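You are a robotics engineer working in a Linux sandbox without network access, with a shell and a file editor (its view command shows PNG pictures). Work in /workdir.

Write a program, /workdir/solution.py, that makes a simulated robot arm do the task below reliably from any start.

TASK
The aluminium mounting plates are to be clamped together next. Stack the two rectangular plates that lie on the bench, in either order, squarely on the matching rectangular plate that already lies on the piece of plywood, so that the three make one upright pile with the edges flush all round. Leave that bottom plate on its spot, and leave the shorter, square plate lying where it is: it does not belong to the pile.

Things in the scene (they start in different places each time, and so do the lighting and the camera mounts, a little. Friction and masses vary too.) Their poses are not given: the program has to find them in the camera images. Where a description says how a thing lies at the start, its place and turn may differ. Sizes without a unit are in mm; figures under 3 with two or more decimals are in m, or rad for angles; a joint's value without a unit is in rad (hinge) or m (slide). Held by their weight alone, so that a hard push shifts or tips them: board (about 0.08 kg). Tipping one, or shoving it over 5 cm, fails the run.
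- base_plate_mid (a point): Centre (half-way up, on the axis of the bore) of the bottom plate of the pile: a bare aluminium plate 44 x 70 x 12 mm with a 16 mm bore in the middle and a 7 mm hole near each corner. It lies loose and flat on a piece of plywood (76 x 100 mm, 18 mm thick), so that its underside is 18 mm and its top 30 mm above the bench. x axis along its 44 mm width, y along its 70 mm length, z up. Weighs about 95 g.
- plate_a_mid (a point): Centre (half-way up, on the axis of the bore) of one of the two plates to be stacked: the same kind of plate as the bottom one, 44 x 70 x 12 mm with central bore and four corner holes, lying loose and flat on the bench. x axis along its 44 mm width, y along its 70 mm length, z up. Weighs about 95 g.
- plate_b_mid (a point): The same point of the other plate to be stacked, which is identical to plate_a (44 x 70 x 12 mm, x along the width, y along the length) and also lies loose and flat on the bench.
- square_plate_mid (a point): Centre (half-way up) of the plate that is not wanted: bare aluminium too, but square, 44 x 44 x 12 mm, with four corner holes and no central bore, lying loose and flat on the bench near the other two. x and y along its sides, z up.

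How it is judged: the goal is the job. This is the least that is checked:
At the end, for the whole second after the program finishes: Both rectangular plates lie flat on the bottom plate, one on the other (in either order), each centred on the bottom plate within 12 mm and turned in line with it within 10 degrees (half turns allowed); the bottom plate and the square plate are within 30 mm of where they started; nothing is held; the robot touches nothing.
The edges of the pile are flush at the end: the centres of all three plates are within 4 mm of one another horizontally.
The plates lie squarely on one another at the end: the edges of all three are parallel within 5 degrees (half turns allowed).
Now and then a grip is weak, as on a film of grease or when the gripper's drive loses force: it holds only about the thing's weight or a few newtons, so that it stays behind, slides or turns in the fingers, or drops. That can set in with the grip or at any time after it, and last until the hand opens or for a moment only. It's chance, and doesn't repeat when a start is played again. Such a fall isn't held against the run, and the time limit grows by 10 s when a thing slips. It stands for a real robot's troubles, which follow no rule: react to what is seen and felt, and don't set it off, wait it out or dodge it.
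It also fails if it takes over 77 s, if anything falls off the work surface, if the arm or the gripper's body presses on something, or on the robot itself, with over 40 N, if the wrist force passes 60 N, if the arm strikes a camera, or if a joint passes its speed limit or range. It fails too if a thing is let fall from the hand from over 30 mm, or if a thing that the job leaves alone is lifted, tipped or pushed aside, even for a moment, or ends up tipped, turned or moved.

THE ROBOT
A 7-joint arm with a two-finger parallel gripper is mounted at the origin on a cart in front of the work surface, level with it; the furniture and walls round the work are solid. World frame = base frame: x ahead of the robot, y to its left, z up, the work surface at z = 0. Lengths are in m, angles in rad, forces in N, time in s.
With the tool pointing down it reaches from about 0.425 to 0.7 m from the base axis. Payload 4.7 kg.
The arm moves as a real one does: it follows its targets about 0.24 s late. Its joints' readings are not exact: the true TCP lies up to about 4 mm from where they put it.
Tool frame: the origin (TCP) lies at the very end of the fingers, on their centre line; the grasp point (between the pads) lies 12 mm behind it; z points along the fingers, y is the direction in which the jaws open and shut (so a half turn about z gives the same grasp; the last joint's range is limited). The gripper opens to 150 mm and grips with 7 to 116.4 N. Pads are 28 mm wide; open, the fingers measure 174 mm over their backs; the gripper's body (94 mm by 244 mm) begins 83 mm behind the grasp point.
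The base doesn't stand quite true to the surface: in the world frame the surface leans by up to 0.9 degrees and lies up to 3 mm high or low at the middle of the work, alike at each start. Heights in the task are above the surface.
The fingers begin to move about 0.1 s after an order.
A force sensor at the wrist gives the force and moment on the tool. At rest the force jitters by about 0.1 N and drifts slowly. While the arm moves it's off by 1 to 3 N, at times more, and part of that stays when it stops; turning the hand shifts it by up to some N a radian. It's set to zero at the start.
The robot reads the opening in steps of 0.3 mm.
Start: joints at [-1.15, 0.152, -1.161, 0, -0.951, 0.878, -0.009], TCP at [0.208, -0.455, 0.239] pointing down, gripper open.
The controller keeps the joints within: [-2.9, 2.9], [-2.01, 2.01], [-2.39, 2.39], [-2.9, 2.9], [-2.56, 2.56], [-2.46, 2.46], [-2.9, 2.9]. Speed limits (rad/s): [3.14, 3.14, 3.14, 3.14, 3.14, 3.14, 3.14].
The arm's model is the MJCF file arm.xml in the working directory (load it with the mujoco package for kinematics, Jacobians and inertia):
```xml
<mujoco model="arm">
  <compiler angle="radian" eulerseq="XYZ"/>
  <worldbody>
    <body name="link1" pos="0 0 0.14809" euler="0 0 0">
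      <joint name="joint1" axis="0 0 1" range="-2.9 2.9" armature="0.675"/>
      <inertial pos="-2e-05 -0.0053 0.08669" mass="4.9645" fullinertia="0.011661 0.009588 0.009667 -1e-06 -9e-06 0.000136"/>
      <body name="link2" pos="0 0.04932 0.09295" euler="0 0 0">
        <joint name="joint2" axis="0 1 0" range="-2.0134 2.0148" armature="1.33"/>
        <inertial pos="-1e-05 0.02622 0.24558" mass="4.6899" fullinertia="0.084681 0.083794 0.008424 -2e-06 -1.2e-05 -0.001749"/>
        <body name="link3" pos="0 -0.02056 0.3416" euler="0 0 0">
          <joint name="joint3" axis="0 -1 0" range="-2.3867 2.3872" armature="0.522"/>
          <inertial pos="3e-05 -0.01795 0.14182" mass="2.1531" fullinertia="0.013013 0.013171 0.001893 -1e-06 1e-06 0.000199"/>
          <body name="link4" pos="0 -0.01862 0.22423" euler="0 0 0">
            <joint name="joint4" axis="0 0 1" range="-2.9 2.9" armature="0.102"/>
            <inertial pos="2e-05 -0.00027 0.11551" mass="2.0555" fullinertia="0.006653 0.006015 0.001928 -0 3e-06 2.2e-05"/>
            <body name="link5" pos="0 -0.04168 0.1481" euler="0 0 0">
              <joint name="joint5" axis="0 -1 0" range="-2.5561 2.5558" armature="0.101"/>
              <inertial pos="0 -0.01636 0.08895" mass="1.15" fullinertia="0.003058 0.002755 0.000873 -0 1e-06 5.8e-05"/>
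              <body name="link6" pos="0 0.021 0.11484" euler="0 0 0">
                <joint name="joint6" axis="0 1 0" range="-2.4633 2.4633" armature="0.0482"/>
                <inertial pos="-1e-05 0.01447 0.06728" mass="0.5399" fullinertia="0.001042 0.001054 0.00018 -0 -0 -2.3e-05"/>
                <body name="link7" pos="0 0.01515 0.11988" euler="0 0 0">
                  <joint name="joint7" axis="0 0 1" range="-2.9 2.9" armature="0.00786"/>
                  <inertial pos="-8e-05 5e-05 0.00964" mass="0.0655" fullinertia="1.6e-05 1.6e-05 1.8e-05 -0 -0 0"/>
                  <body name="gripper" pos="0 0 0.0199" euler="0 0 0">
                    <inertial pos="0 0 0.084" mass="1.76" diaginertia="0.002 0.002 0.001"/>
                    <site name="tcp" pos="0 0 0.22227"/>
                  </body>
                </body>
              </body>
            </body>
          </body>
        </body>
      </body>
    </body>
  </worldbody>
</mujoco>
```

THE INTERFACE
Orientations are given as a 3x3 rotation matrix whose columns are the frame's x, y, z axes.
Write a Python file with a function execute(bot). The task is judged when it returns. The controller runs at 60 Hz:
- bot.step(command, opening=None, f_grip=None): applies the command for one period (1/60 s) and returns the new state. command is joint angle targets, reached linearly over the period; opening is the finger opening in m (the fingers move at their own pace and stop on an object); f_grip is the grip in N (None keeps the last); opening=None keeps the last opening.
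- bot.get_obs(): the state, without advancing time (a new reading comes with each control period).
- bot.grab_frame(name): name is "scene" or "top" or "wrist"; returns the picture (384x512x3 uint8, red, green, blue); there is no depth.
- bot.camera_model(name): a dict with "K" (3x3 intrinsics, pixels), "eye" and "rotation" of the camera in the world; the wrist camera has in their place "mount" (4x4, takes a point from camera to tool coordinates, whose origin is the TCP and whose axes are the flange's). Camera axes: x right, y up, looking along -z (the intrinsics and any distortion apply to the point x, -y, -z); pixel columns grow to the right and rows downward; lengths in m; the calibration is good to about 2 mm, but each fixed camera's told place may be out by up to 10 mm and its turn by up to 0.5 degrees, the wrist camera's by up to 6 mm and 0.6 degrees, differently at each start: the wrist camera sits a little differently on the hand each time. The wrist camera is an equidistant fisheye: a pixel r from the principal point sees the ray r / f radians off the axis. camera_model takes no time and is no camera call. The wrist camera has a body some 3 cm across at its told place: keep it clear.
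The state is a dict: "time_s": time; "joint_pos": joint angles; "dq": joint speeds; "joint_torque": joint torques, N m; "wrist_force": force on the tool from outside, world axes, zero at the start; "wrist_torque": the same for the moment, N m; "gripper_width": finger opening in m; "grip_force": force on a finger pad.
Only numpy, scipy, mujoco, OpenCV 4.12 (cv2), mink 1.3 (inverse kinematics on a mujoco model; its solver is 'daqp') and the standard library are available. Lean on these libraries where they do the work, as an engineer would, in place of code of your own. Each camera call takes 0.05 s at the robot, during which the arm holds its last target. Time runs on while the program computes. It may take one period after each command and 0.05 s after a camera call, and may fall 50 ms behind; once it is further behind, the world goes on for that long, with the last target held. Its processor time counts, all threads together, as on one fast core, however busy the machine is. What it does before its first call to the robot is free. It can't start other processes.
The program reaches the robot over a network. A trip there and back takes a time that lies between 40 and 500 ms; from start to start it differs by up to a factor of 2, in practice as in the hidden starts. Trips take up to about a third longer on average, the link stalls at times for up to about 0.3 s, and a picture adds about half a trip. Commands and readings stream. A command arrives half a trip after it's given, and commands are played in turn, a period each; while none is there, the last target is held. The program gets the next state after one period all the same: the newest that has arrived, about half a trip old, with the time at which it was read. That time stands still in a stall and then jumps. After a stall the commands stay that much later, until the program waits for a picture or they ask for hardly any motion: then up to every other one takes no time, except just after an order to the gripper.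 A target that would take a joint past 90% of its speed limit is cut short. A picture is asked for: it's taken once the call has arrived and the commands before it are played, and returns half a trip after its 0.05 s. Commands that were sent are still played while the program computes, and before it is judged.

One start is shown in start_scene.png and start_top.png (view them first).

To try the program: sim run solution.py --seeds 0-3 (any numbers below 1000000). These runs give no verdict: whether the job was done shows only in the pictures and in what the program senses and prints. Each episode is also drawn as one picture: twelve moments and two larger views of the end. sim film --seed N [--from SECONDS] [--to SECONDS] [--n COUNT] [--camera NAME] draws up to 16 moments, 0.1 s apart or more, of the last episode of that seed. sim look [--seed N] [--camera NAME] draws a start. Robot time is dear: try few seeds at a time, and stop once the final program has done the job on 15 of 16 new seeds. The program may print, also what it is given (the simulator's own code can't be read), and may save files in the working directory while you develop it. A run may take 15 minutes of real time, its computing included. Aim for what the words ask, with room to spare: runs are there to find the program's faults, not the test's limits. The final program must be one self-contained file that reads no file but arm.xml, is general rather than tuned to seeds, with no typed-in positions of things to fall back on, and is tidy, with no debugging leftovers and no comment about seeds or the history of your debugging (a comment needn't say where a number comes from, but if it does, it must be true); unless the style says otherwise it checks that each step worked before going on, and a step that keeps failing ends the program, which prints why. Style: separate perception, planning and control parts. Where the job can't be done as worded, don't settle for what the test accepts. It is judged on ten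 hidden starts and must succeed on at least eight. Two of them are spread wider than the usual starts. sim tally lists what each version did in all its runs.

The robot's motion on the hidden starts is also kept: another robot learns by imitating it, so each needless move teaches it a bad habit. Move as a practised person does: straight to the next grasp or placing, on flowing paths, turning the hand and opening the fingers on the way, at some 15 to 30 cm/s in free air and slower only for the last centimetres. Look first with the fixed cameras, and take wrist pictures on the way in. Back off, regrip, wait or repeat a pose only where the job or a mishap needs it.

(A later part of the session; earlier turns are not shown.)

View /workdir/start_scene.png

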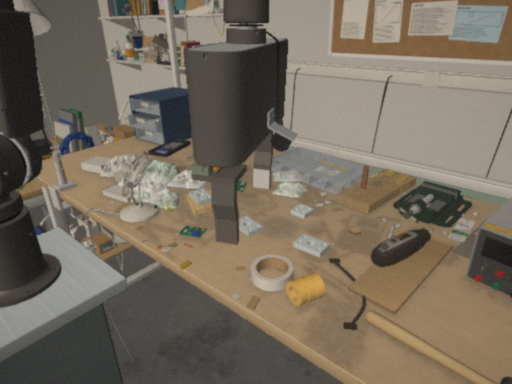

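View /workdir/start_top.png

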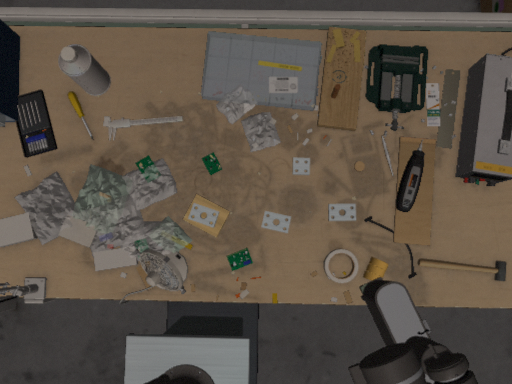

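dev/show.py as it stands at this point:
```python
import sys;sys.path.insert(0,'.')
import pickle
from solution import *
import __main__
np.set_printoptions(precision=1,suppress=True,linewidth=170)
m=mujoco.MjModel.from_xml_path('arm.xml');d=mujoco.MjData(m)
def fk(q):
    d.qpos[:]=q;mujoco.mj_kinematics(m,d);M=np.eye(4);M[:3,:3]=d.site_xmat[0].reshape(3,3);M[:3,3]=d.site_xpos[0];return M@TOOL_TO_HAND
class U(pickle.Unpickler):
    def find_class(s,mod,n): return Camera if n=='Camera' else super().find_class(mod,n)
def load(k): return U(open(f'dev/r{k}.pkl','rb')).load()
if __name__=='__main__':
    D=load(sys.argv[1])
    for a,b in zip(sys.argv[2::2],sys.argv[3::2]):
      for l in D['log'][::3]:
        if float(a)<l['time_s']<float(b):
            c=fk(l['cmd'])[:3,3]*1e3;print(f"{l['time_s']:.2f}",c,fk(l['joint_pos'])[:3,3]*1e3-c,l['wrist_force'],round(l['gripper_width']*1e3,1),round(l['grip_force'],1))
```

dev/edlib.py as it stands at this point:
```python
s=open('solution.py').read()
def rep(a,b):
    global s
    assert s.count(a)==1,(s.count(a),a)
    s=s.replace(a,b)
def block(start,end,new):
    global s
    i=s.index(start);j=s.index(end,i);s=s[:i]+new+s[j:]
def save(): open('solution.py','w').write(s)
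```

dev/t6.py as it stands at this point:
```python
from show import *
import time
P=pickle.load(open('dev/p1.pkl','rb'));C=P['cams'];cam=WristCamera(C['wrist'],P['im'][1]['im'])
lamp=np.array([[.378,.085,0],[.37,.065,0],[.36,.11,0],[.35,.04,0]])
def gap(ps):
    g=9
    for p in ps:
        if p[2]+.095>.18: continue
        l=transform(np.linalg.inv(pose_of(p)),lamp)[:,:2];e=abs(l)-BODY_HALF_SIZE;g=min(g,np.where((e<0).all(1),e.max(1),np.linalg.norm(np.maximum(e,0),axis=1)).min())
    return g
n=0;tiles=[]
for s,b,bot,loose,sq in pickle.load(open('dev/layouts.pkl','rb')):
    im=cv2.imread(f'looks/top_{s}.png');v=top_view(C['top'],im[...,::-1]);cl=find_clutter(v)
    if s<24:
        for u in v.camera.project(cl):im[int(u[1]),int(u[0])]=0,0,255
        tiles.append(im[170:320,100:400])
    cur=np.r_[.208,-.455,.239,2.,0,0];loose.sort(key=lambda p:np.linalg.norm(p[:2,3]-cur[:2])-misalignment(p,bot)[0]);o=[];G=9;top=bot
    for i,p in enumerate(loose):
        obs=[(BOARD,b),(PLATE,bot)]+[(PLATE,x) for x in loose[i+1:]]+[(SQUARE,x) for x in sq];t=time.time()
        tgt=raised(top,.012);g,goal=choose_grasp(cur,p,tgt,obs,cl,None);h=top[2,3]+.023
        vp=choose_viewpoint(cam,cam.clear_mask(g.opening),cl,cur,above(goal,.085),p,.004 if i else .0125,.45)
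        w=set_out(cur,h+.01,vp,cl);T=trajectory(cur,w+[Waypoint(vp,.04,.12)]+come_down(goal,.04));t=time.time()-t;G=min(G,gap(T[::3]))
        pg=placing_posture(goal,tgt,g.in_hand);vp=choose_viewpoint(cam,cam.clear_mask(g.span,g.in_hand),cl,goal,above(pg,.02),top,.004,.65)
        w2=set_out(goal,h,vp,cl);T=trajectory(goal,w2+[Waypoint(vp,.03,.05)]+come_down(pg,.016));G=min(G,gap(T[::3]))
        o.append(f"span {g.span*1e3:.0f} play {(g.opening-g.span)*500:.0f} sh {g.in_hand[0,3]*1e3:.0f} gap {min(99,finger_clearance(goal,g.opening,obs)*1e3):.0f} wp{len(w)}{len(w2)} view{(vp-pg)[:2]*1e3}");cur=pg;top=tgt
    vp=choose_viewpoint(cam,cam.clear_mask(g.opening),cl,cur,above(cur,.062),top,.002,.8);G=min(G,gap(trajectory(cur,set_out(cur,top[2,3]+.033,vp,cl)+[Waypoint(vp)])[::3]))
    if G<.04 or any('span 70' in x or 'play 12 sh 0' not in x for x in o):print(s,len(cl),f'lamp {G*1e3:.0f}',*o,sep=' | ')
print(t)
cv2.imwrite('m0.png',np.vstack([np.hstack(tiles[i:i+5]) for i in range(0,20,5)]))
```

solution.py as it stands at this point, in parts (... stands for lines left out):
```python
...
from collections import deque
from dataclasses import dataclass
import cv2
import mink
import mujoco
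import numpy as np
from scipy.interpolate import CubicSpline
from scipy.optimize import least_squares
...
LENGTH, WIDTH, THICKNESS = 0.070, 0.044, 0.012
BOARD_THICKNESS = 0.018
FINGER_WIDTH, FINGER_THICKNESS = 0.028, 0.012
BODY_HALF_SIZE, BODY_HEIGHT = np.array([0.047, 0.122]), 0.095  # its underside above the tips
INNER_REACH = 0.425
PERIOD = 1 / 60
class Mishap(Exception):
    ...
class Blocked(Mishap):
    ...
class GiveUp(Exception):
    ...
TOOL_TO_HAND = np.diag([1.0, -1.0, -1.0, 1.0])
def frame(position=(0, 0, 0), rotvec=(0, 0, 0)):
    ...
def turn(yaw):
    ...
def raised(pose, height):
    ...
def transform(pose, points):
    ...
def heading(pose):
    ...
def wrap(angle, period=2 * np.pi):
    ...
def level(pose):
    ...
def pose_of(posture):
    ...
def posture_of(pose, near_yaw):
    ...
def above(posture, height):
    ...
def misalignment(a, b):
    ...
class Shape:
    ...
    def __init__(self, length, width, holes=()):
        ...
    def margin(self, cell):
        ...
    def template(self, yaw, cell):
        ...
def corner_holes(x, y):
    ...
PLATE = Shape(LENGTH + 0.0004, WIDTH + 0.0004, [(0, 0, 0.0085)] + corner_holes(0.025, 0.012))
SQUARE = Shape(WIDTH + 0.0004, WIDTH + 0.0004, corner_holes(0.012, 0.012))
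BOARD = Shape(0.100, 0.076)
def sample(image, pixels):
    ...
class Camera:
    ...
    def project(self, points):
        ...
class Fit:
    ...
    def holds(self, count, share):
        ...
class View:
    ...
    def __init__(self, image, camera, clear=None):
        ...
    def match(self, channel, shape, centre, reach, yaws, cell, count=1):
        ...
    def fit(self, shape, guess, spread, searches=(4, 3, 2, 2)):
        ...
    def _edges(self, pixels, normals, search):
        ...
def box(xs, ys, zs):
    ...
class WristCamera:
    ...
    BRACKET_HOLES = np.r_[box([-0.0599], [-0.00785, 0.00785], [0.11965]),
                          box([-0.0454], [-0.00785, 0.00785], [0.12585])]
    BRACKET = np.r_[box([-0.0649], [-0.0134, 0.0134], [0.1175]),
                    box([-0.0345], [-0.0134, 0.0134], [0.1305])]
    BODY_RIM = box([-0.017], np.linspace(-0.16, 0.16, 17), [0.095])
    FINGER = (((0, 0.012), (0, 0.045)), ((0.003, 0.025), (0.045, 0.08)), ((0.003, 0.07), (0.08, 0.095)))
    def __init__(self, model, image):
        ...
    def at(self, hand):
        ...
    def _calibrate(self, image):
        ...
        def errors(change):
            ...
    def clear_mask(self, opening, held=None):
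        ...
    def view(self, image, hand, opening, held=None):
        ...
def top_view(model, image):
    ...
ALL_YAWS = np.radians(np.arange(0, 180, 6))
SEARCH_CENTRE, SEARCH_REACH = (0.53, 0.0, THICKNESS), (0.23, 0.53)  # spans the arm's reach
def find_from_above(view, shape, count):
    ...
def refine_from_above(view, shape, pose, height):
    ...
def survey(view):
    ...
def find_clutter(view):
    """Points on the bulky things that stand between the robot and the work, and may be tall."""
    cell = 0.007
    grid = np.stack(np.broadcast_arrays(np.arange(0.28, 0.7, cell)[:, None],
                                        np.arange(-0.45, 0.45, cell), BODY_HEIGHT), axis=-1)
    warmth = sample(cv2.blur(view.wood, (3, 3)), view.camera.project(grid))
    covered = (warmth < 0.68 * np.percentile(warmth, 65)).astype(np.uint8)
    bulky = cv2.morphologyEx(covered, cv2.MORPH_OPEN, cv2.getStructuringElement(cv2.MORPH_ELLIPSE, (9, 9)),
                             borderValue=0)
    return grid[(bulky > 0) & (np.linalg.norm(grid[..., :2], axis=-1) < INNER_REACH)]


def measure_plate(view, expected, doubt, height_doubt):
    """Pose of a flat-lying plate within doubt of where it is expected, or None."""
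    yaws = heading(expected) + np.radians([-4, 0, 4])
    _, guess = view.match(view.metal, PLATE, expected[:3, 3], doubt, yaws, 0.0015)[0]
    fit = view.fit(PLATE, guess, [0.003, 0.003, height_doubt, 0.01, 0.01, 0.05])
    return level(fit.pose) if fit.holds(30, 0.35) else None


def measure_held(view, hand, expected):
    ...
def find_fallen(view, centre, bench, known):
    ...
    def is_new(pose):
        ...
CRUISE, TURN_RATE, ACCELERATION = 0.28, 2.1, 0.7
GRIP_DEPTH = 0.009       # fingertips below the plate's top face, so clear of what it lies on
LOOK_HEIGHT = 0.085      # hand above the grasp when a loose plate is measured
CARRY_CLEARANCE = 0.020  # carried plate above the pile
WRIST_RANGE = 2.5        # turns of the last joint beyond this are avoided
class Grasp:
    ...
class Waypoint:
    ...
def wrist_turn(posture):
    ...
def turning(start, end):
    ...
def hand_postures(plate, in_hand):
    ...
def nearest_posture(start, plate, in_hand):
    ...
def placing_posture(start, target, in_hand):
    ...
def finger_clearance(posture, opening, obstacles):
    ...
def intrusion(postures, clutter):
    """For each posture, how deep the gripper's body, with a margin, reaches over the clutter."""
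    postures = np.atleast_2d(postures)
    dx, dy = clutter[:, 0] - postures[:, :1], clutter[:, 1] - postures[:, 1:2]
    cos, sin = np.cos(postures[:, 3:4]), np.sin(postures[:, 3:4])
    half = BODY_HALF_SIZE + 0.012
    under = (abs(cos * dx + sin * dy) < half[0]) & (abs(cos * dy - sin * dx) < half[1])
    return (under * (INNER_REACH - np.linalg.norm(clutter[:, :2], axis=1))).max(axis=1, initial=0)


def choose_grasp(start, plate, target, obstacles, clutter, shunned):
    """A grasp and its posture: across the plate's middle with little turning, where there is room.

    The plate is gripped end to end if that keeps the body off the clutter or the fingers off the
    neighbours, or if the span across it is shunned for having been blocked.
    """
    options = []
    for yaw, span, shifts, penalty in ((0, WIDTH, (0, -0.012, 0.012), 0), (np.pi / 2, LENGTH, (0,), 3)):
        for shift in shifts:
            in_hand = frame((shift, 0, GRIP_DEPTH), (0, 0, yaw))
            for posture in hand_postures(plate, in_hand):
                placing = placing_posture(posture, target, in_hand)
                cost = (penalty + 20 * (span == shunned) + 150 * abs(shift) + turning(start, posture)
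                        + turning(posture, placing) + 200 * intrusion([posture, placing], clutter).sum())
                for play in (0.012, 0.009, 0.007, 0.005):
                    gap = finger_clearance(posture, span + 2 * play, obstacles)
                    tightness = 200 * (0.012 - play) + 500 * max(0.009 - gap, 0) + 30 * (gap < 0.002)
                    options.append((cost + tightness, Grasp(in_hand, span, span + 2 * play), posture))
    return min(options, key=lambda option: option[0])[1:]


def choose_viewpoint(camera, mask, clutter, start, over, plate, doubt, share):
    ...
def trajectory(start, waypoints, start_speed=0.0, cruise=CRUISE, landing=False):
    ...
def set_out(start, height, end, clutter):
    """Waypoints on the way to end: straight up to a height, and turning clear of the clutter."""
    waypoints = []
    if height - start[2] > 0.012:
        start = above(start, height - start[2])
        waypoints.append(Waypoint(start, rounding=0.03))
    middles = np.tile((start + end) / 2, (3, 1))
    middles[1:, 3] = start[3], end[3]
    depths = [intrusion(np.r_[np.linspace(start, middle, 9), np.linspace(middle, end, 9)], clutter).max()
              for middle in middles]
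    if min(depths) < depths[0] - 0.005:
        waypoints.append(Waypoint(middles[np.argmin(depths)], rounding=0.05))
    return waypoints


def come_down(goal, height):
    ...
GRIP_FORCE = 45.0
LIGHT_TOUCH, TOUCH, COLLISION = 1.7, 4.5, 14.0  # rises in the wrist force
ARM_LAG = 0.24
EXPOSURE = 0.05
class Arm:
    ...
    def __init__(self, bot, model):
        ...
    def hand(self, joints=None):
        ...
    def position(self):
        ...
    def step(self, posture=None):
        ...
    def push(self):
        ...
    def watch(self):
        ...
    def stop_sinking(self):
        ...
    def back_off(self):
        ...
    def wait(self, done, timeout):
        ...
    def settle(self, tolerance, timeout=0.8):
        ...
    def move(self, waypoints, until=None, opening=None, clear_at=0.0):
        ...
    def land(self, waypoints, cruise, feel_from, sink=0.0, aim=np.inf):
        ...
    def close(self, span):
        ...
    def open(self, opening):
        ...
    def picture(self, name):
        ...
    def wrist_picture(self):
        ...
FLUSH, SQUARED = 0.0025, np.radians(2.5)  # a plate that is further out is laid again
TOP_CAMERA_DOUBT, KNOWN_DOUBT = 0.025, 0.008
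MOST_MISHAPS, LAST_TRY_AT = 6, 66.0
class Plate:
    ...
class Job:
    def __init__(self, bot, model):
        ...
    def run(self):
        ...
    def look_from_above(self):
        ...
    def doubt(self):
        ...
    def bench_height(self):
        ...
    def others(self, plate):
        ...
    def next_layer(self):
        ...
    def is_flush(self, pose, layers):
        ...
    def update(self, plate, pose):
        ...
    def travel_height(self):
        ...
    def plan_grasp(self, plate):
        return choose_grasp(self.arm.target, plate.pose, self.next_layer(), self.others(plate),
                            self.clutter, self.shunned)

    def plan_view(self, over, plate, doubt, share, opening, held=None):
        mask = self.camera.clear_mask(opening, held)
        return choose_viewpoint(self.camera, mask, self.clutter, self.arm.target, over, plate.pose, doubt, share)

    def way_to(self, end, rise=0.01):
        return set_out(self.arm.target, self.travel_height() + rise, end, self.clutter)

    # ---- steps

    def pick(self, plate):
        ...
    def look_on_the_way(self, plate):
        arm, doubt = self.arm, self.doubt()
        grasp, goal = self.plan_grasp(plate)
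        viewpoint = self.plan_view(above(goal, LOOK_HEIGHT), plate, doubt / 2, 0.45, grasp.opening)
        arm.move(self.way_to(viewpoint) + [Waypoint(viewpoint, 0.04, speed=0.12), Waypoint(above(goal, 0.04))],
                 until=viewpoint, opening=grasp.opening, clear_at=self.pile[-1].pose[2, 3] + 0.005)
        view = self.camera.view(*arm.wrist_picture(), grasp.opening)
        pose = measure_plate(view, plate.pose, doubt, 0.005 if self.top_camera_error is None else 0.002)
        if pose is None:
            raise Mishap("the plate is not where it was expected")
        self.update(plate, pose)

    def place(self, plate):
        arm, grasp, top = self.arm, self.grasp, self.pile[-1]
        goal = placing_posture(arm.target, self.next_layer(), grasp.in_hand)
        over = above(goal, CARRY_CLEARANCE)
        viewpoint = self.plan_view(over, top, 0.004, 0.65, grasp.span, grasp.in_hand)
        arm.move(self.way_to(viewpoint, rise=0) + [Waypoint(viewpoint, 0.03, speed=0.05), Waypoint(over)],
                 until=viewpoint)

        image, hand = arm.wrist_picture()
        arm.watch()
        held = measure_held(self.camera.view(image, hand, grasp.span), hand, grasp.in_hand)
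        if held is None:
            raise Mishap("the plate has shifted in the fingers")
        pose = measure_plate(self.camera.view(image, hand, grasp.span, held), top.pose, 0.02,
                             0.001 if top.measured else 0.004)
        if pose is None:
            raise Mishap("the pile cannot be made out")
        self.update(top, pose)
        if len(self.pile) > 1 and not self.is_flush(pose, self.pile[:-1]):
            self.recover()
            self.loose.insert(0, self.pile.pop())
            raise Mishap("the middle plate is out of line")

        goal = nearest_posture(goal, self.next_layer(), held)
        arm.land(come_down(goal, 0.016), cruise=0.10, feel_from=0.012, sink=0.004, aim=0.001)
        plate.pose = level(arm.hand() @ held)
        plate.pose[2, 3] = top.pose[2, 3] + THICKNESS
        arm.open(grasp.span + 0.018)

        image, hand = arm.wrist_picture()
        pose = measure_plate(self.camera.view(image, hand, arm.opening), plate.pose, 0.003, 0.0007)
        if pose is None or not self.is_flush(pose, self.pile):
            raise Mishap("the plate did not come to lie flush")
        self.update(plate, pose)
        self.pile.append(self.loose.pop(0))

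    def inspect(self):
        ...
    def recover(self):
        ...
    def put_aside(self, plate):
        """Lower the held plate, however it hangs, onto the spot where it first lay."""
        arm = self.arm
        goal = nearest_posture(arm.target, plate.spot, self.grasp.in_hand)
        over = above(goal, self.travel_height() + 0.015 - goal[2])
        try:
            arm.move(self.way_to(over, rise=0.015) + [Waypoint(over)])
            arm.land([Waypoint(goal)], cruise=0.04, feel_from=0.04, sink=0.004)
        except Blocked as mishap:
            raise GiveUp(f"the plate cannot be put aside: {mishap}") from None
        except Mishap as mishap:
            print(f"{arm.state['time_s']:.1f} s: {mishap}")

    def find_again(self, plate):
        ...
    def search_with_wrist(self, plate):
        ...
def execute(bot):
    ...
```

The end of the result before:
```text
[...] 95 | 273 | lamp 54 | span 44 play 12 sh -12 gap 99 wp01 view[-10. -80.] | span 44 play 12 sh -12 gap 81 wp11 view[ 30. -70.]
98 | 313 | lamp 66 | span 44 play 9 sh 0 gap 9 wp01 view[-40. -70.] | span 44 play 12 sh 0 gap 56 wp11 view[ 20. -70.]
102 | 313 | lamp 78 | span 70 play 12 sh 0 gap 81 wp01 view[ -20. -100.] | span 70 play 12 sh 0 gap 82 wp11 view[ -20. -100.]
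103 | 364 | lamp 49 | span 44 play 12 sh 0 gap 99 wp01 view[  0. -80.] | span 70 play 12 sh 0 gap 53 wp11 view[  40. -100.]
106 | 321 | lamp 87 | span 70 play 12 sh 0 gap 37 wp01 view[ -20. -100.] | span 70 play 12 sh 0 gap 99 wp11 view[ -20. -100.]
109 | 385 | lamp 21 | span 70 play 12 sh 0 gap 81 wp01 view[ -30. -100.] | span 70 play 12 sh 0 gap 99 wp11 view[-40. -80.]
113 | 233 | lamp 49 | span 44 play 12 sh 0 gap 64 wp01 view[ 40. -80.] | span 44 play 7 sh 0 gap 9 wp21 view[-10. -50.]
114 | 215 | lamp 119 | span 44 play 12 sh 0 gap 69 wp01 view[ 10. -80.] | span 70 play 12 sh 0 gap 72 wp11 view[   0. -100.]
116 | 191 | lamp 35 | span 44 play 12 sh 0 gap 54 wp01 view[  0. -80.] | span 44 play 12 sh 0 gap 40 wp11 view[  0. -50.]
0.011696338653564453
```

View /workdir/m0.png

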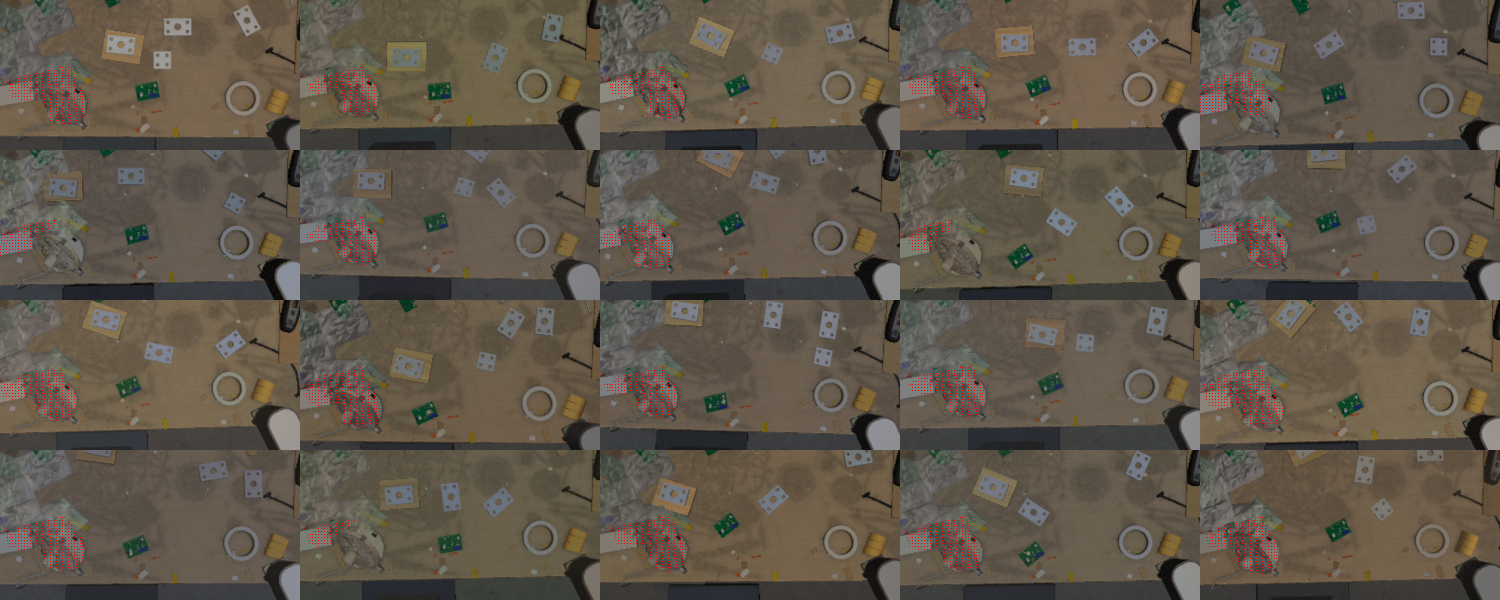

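```bash
cd /workdir; cat > dev/t7.py <<'E'
from show import *
C=pickle.load(open('dev/p0.pkl','rb'))['cams']
cell=.007
grid = np.stack(np.broadcast_arrays(np.arange(0.28, 0.7, cell)[:, None],np.arange(-0.45, 0.45, cell), BODY_HEIGHT), axis=-1)
acc=[];T=[]
for s in range(120):
    v=top_view(C['top'],cv2.imread(f'looks/top_{s}.png')[...,::-1]);px=v.camera.project(grid)
    w=sample(cv2.blur(v.wood,(3,3)),px);b=np.percentile(w,65)
    g=np.log(v.blue+8);r=sample(cv2.blur(abs(g-cv2.blur(g,(3,3))),(5,5)),px)
    lamp=(slice(4,11),slice(71,76));bench=(slice(2,14),slice(30,38))
    acc.append((b,b-np.median(w[lamp]),b-np.percentile(w[:20,25:58],50),np.median(r[lamp]),np.median(r),np.percentile(r,30)))
    cov=((w<b-.13)|(r>2.2*np.percentile(r,30))).astype(np.uint8)
    bulky=cv2.morphologyEx(cov,cv2.MORPH_OPEN,cv2.getStructuringElement(cv2.MORPH_ELLIPSE,(11,11)),borderValue=0)
    o=np.dstack([cov*120,cov*120,cov*120+bulky*130])[:30];T.append(cv2.resize(o,None,fx=2,fy=2,interpolation=0))
np.set_printoptions(precision=3);print(np.percentile(acc,[0,5,50,95,100],axis=0))
cv2.imwrite('m0.png',np.vstack([np.hstack(T[i:i+6]) for i in range(0,120,6)]))
E
python dev/t7.py
```

View /workdir/m0.png

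```text
[[ 0.231  0.039 -0.047  0.02   0.013  0.011]
 [ 0.3    0.117 -0.028  0.03   0.014  0.011]
 [ 0.384  0.269 -0.017  0.041  0.015  0.012]
 [ 0.572  0.428  0.001  0.047  0.016  0.013]
 [ 0.635  0.49   0.021  0.056  0.017  0.014]]
```

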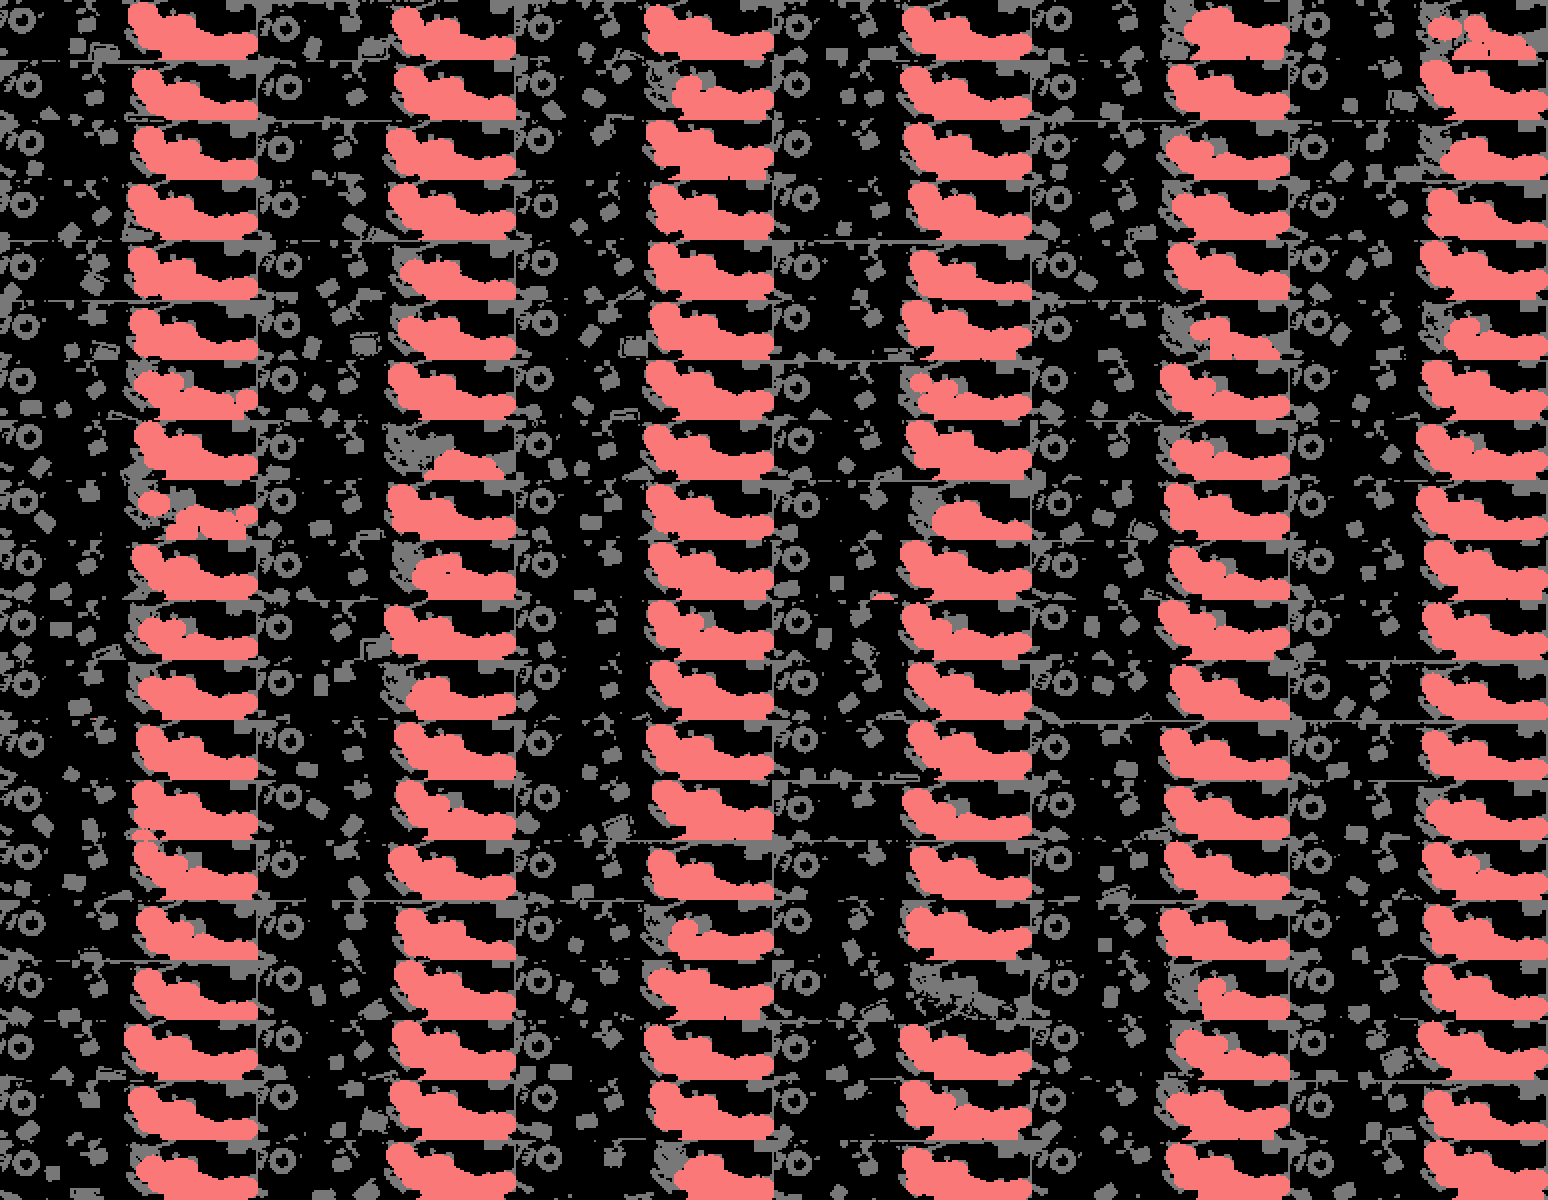

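```bash
cd /workdir; cat > dev/ed3.py <<'E'
from edlib import *
block("    warmth = sample(cv2.blur(view.wood","def measure_plate(",'''    pixels = view.camera.project(grid)
    warmth = sample(cv2.blur(view.wood, (3, 3)), pixels)
    texture = sample(cv2.blur(abs(view.metal - cv2.blur(view.metal, (3, 3))), (5, 5)), pixels)
    covered = (warmth < np.percentile(warmth, 65) - 0.08) | (texture > 2 * np.percentile(texture, 30))
    dense = cv2.blur(covered.astype(np.float32), (15, 15)) > 0.75
    bulky = covered & (cv2.dilate(dense.astype(np.uint8), np.ones((13, 13))) > 0)
    return grid[bulky & (np.linalg.norm(grid[..., :2], axis=-1) < INNER_REACH)]


''')
rep("BODY_HALF_SIZE + 0.012","BODY_HALF_SIZE + 0.015")
rep("150 * abs(shift)","300 * abs(shift)")
rep('''clutter).max()
              for middle in middles]
    if min(depths) < depths[0] - 0.005:''','''clutter).sum()
              for middle in middles]
    if min(depths) < depths[0] - 0.04:''')
rep("cruise=0.10, feel_from=0.012","cruise=0.14, feel_from=0.012")
rep("arm.move(self.way_to(viewpoint) + [Waypoint(viewpoint, 0.04, speed=0.12), Waypoint(above(goal, 0.04))],\n                 until","arm.move(self.way_to(viewpoint) + [Waypoint(viewpoint, 0.04, speed=0.12), Waypoint(above(goal, 0.04))],\n                 until")
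rep("def way_to(self, end, rise=0.01)","def way_to(self, end, rise=0.015)")
rep("self.way_to(over, rise=0.015)","self.way_to(over)")
save()
E
PYTHONPATH=dev python dev/ed3.py
python - <<'E'
s=open('dev/t6.py').read()
s=s.replace("    if s<24:","""    g0=cv2.imread('looks/top_0.png',0)[255:292,140:190];l=cv2.minMaxLoc(cv2.matchTemplate(cv2.cvtColor(im,6)[235:312,120:210],g0,cv2.TM_CCOEFF_NORMED))[3]
    lamp=lamp0+np.array([-(l[1]-20),-(l[0]-20),0])*.0024
    if s in(5,8,16,17,34,35,43,48,51,67,92,99,100,116,98,113,60,70,29,78,4):""").replace("lamp=np.array([[","lamp0=np.array([[").replace("h+.01,","h+.015,").replace("+.033","+.038")
s=s.replace("if G<.04 or any('span 70' in x or 'play 12 sh 0' not in x for x in o)","n+=any('span 70' in x for x in o)\n    if G<.03 or any('play 12 sh 0' not in x for x in o)").replace("print(t)","print(t,n)")
open('dev/t6.py','w').write(s)
E
python dev/t6.py
```

View /workdir/m0.png

```text
1 | 379 | lamp 13 | span 70 play 12 sh 0 gap 89 wp01 view[ -10. -100.] | span 70 play 12 sh 0 gap 99 wp21 view[ -10. -100.]
17 | 389 | lamp 25 | span 70 play 12 sh 0 gap 43 wp01 view[  20. -100.] | span 70 play 12 sh 0 gap 66 wp11 view[  20. -100.]
32 | 450 | lamp 24 | span 70 play 12 sh 0 gap 99 wp01 view[   0. -100.] | span 70 play 12 sh 0 gap 82 wp21 view[   0. -100.]
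42 | 457 | lamp 53 | span 44 play 12 sh -12 gap 30 wp01 view[-20. -70.] | span 44 play 12 sh -12 gap 37 wp21 view[ 10. -50.]
44 | 450 | lamp 22 | span 70 play 12 sh 0 gap 44 wp01 view[  40. -100.] | span 70 play 12 sh 0 gap 42 wp21 view[  40. -100.]
50 | 443 | lamp 9 | span 70 play 12 sh 0 gap 82 wp02 view[  60. -100.] | span 70 play 12 sh 0 gap 99 wp21 view[  60. -100.]
54 | 428 | lamp 18 | span 70 play 12 sh 0 gap 48 wp01 view[  40. -100.] | span 70 play 12 sh 0 gap 91 wp11 view[  40. -100.]
61 | 451 | lamp -0 | span 70 play 12 sh 0 gap 39 wp01 view[  20. -100.] | span 70 play 12 sh 0 gap 99 wp11 view[  20. -100.]
63 | 460 | lamp 85 | span 70 play 12 sh 0 gap 72 wp01 view[-60. -90.] | span 44 play 12 sh -12 gap 59 wp11 view[-20. -50.]
66 | 452 | lamp 145 | span 44 play 12 sh 0 gap 99 wp01 view[ 10. -80.] | span 44 play 9 sh 0 gap 11 wp11 view[-30. -30.]
78 | 482 | lamp 14 | span 70 play 12 sh 0 gap 99 wp01 view[  30. -100.] | span 70 play 12 sh 0 gap 99 wp22 view[  30. -100.]
0.010625362396240234 57
```

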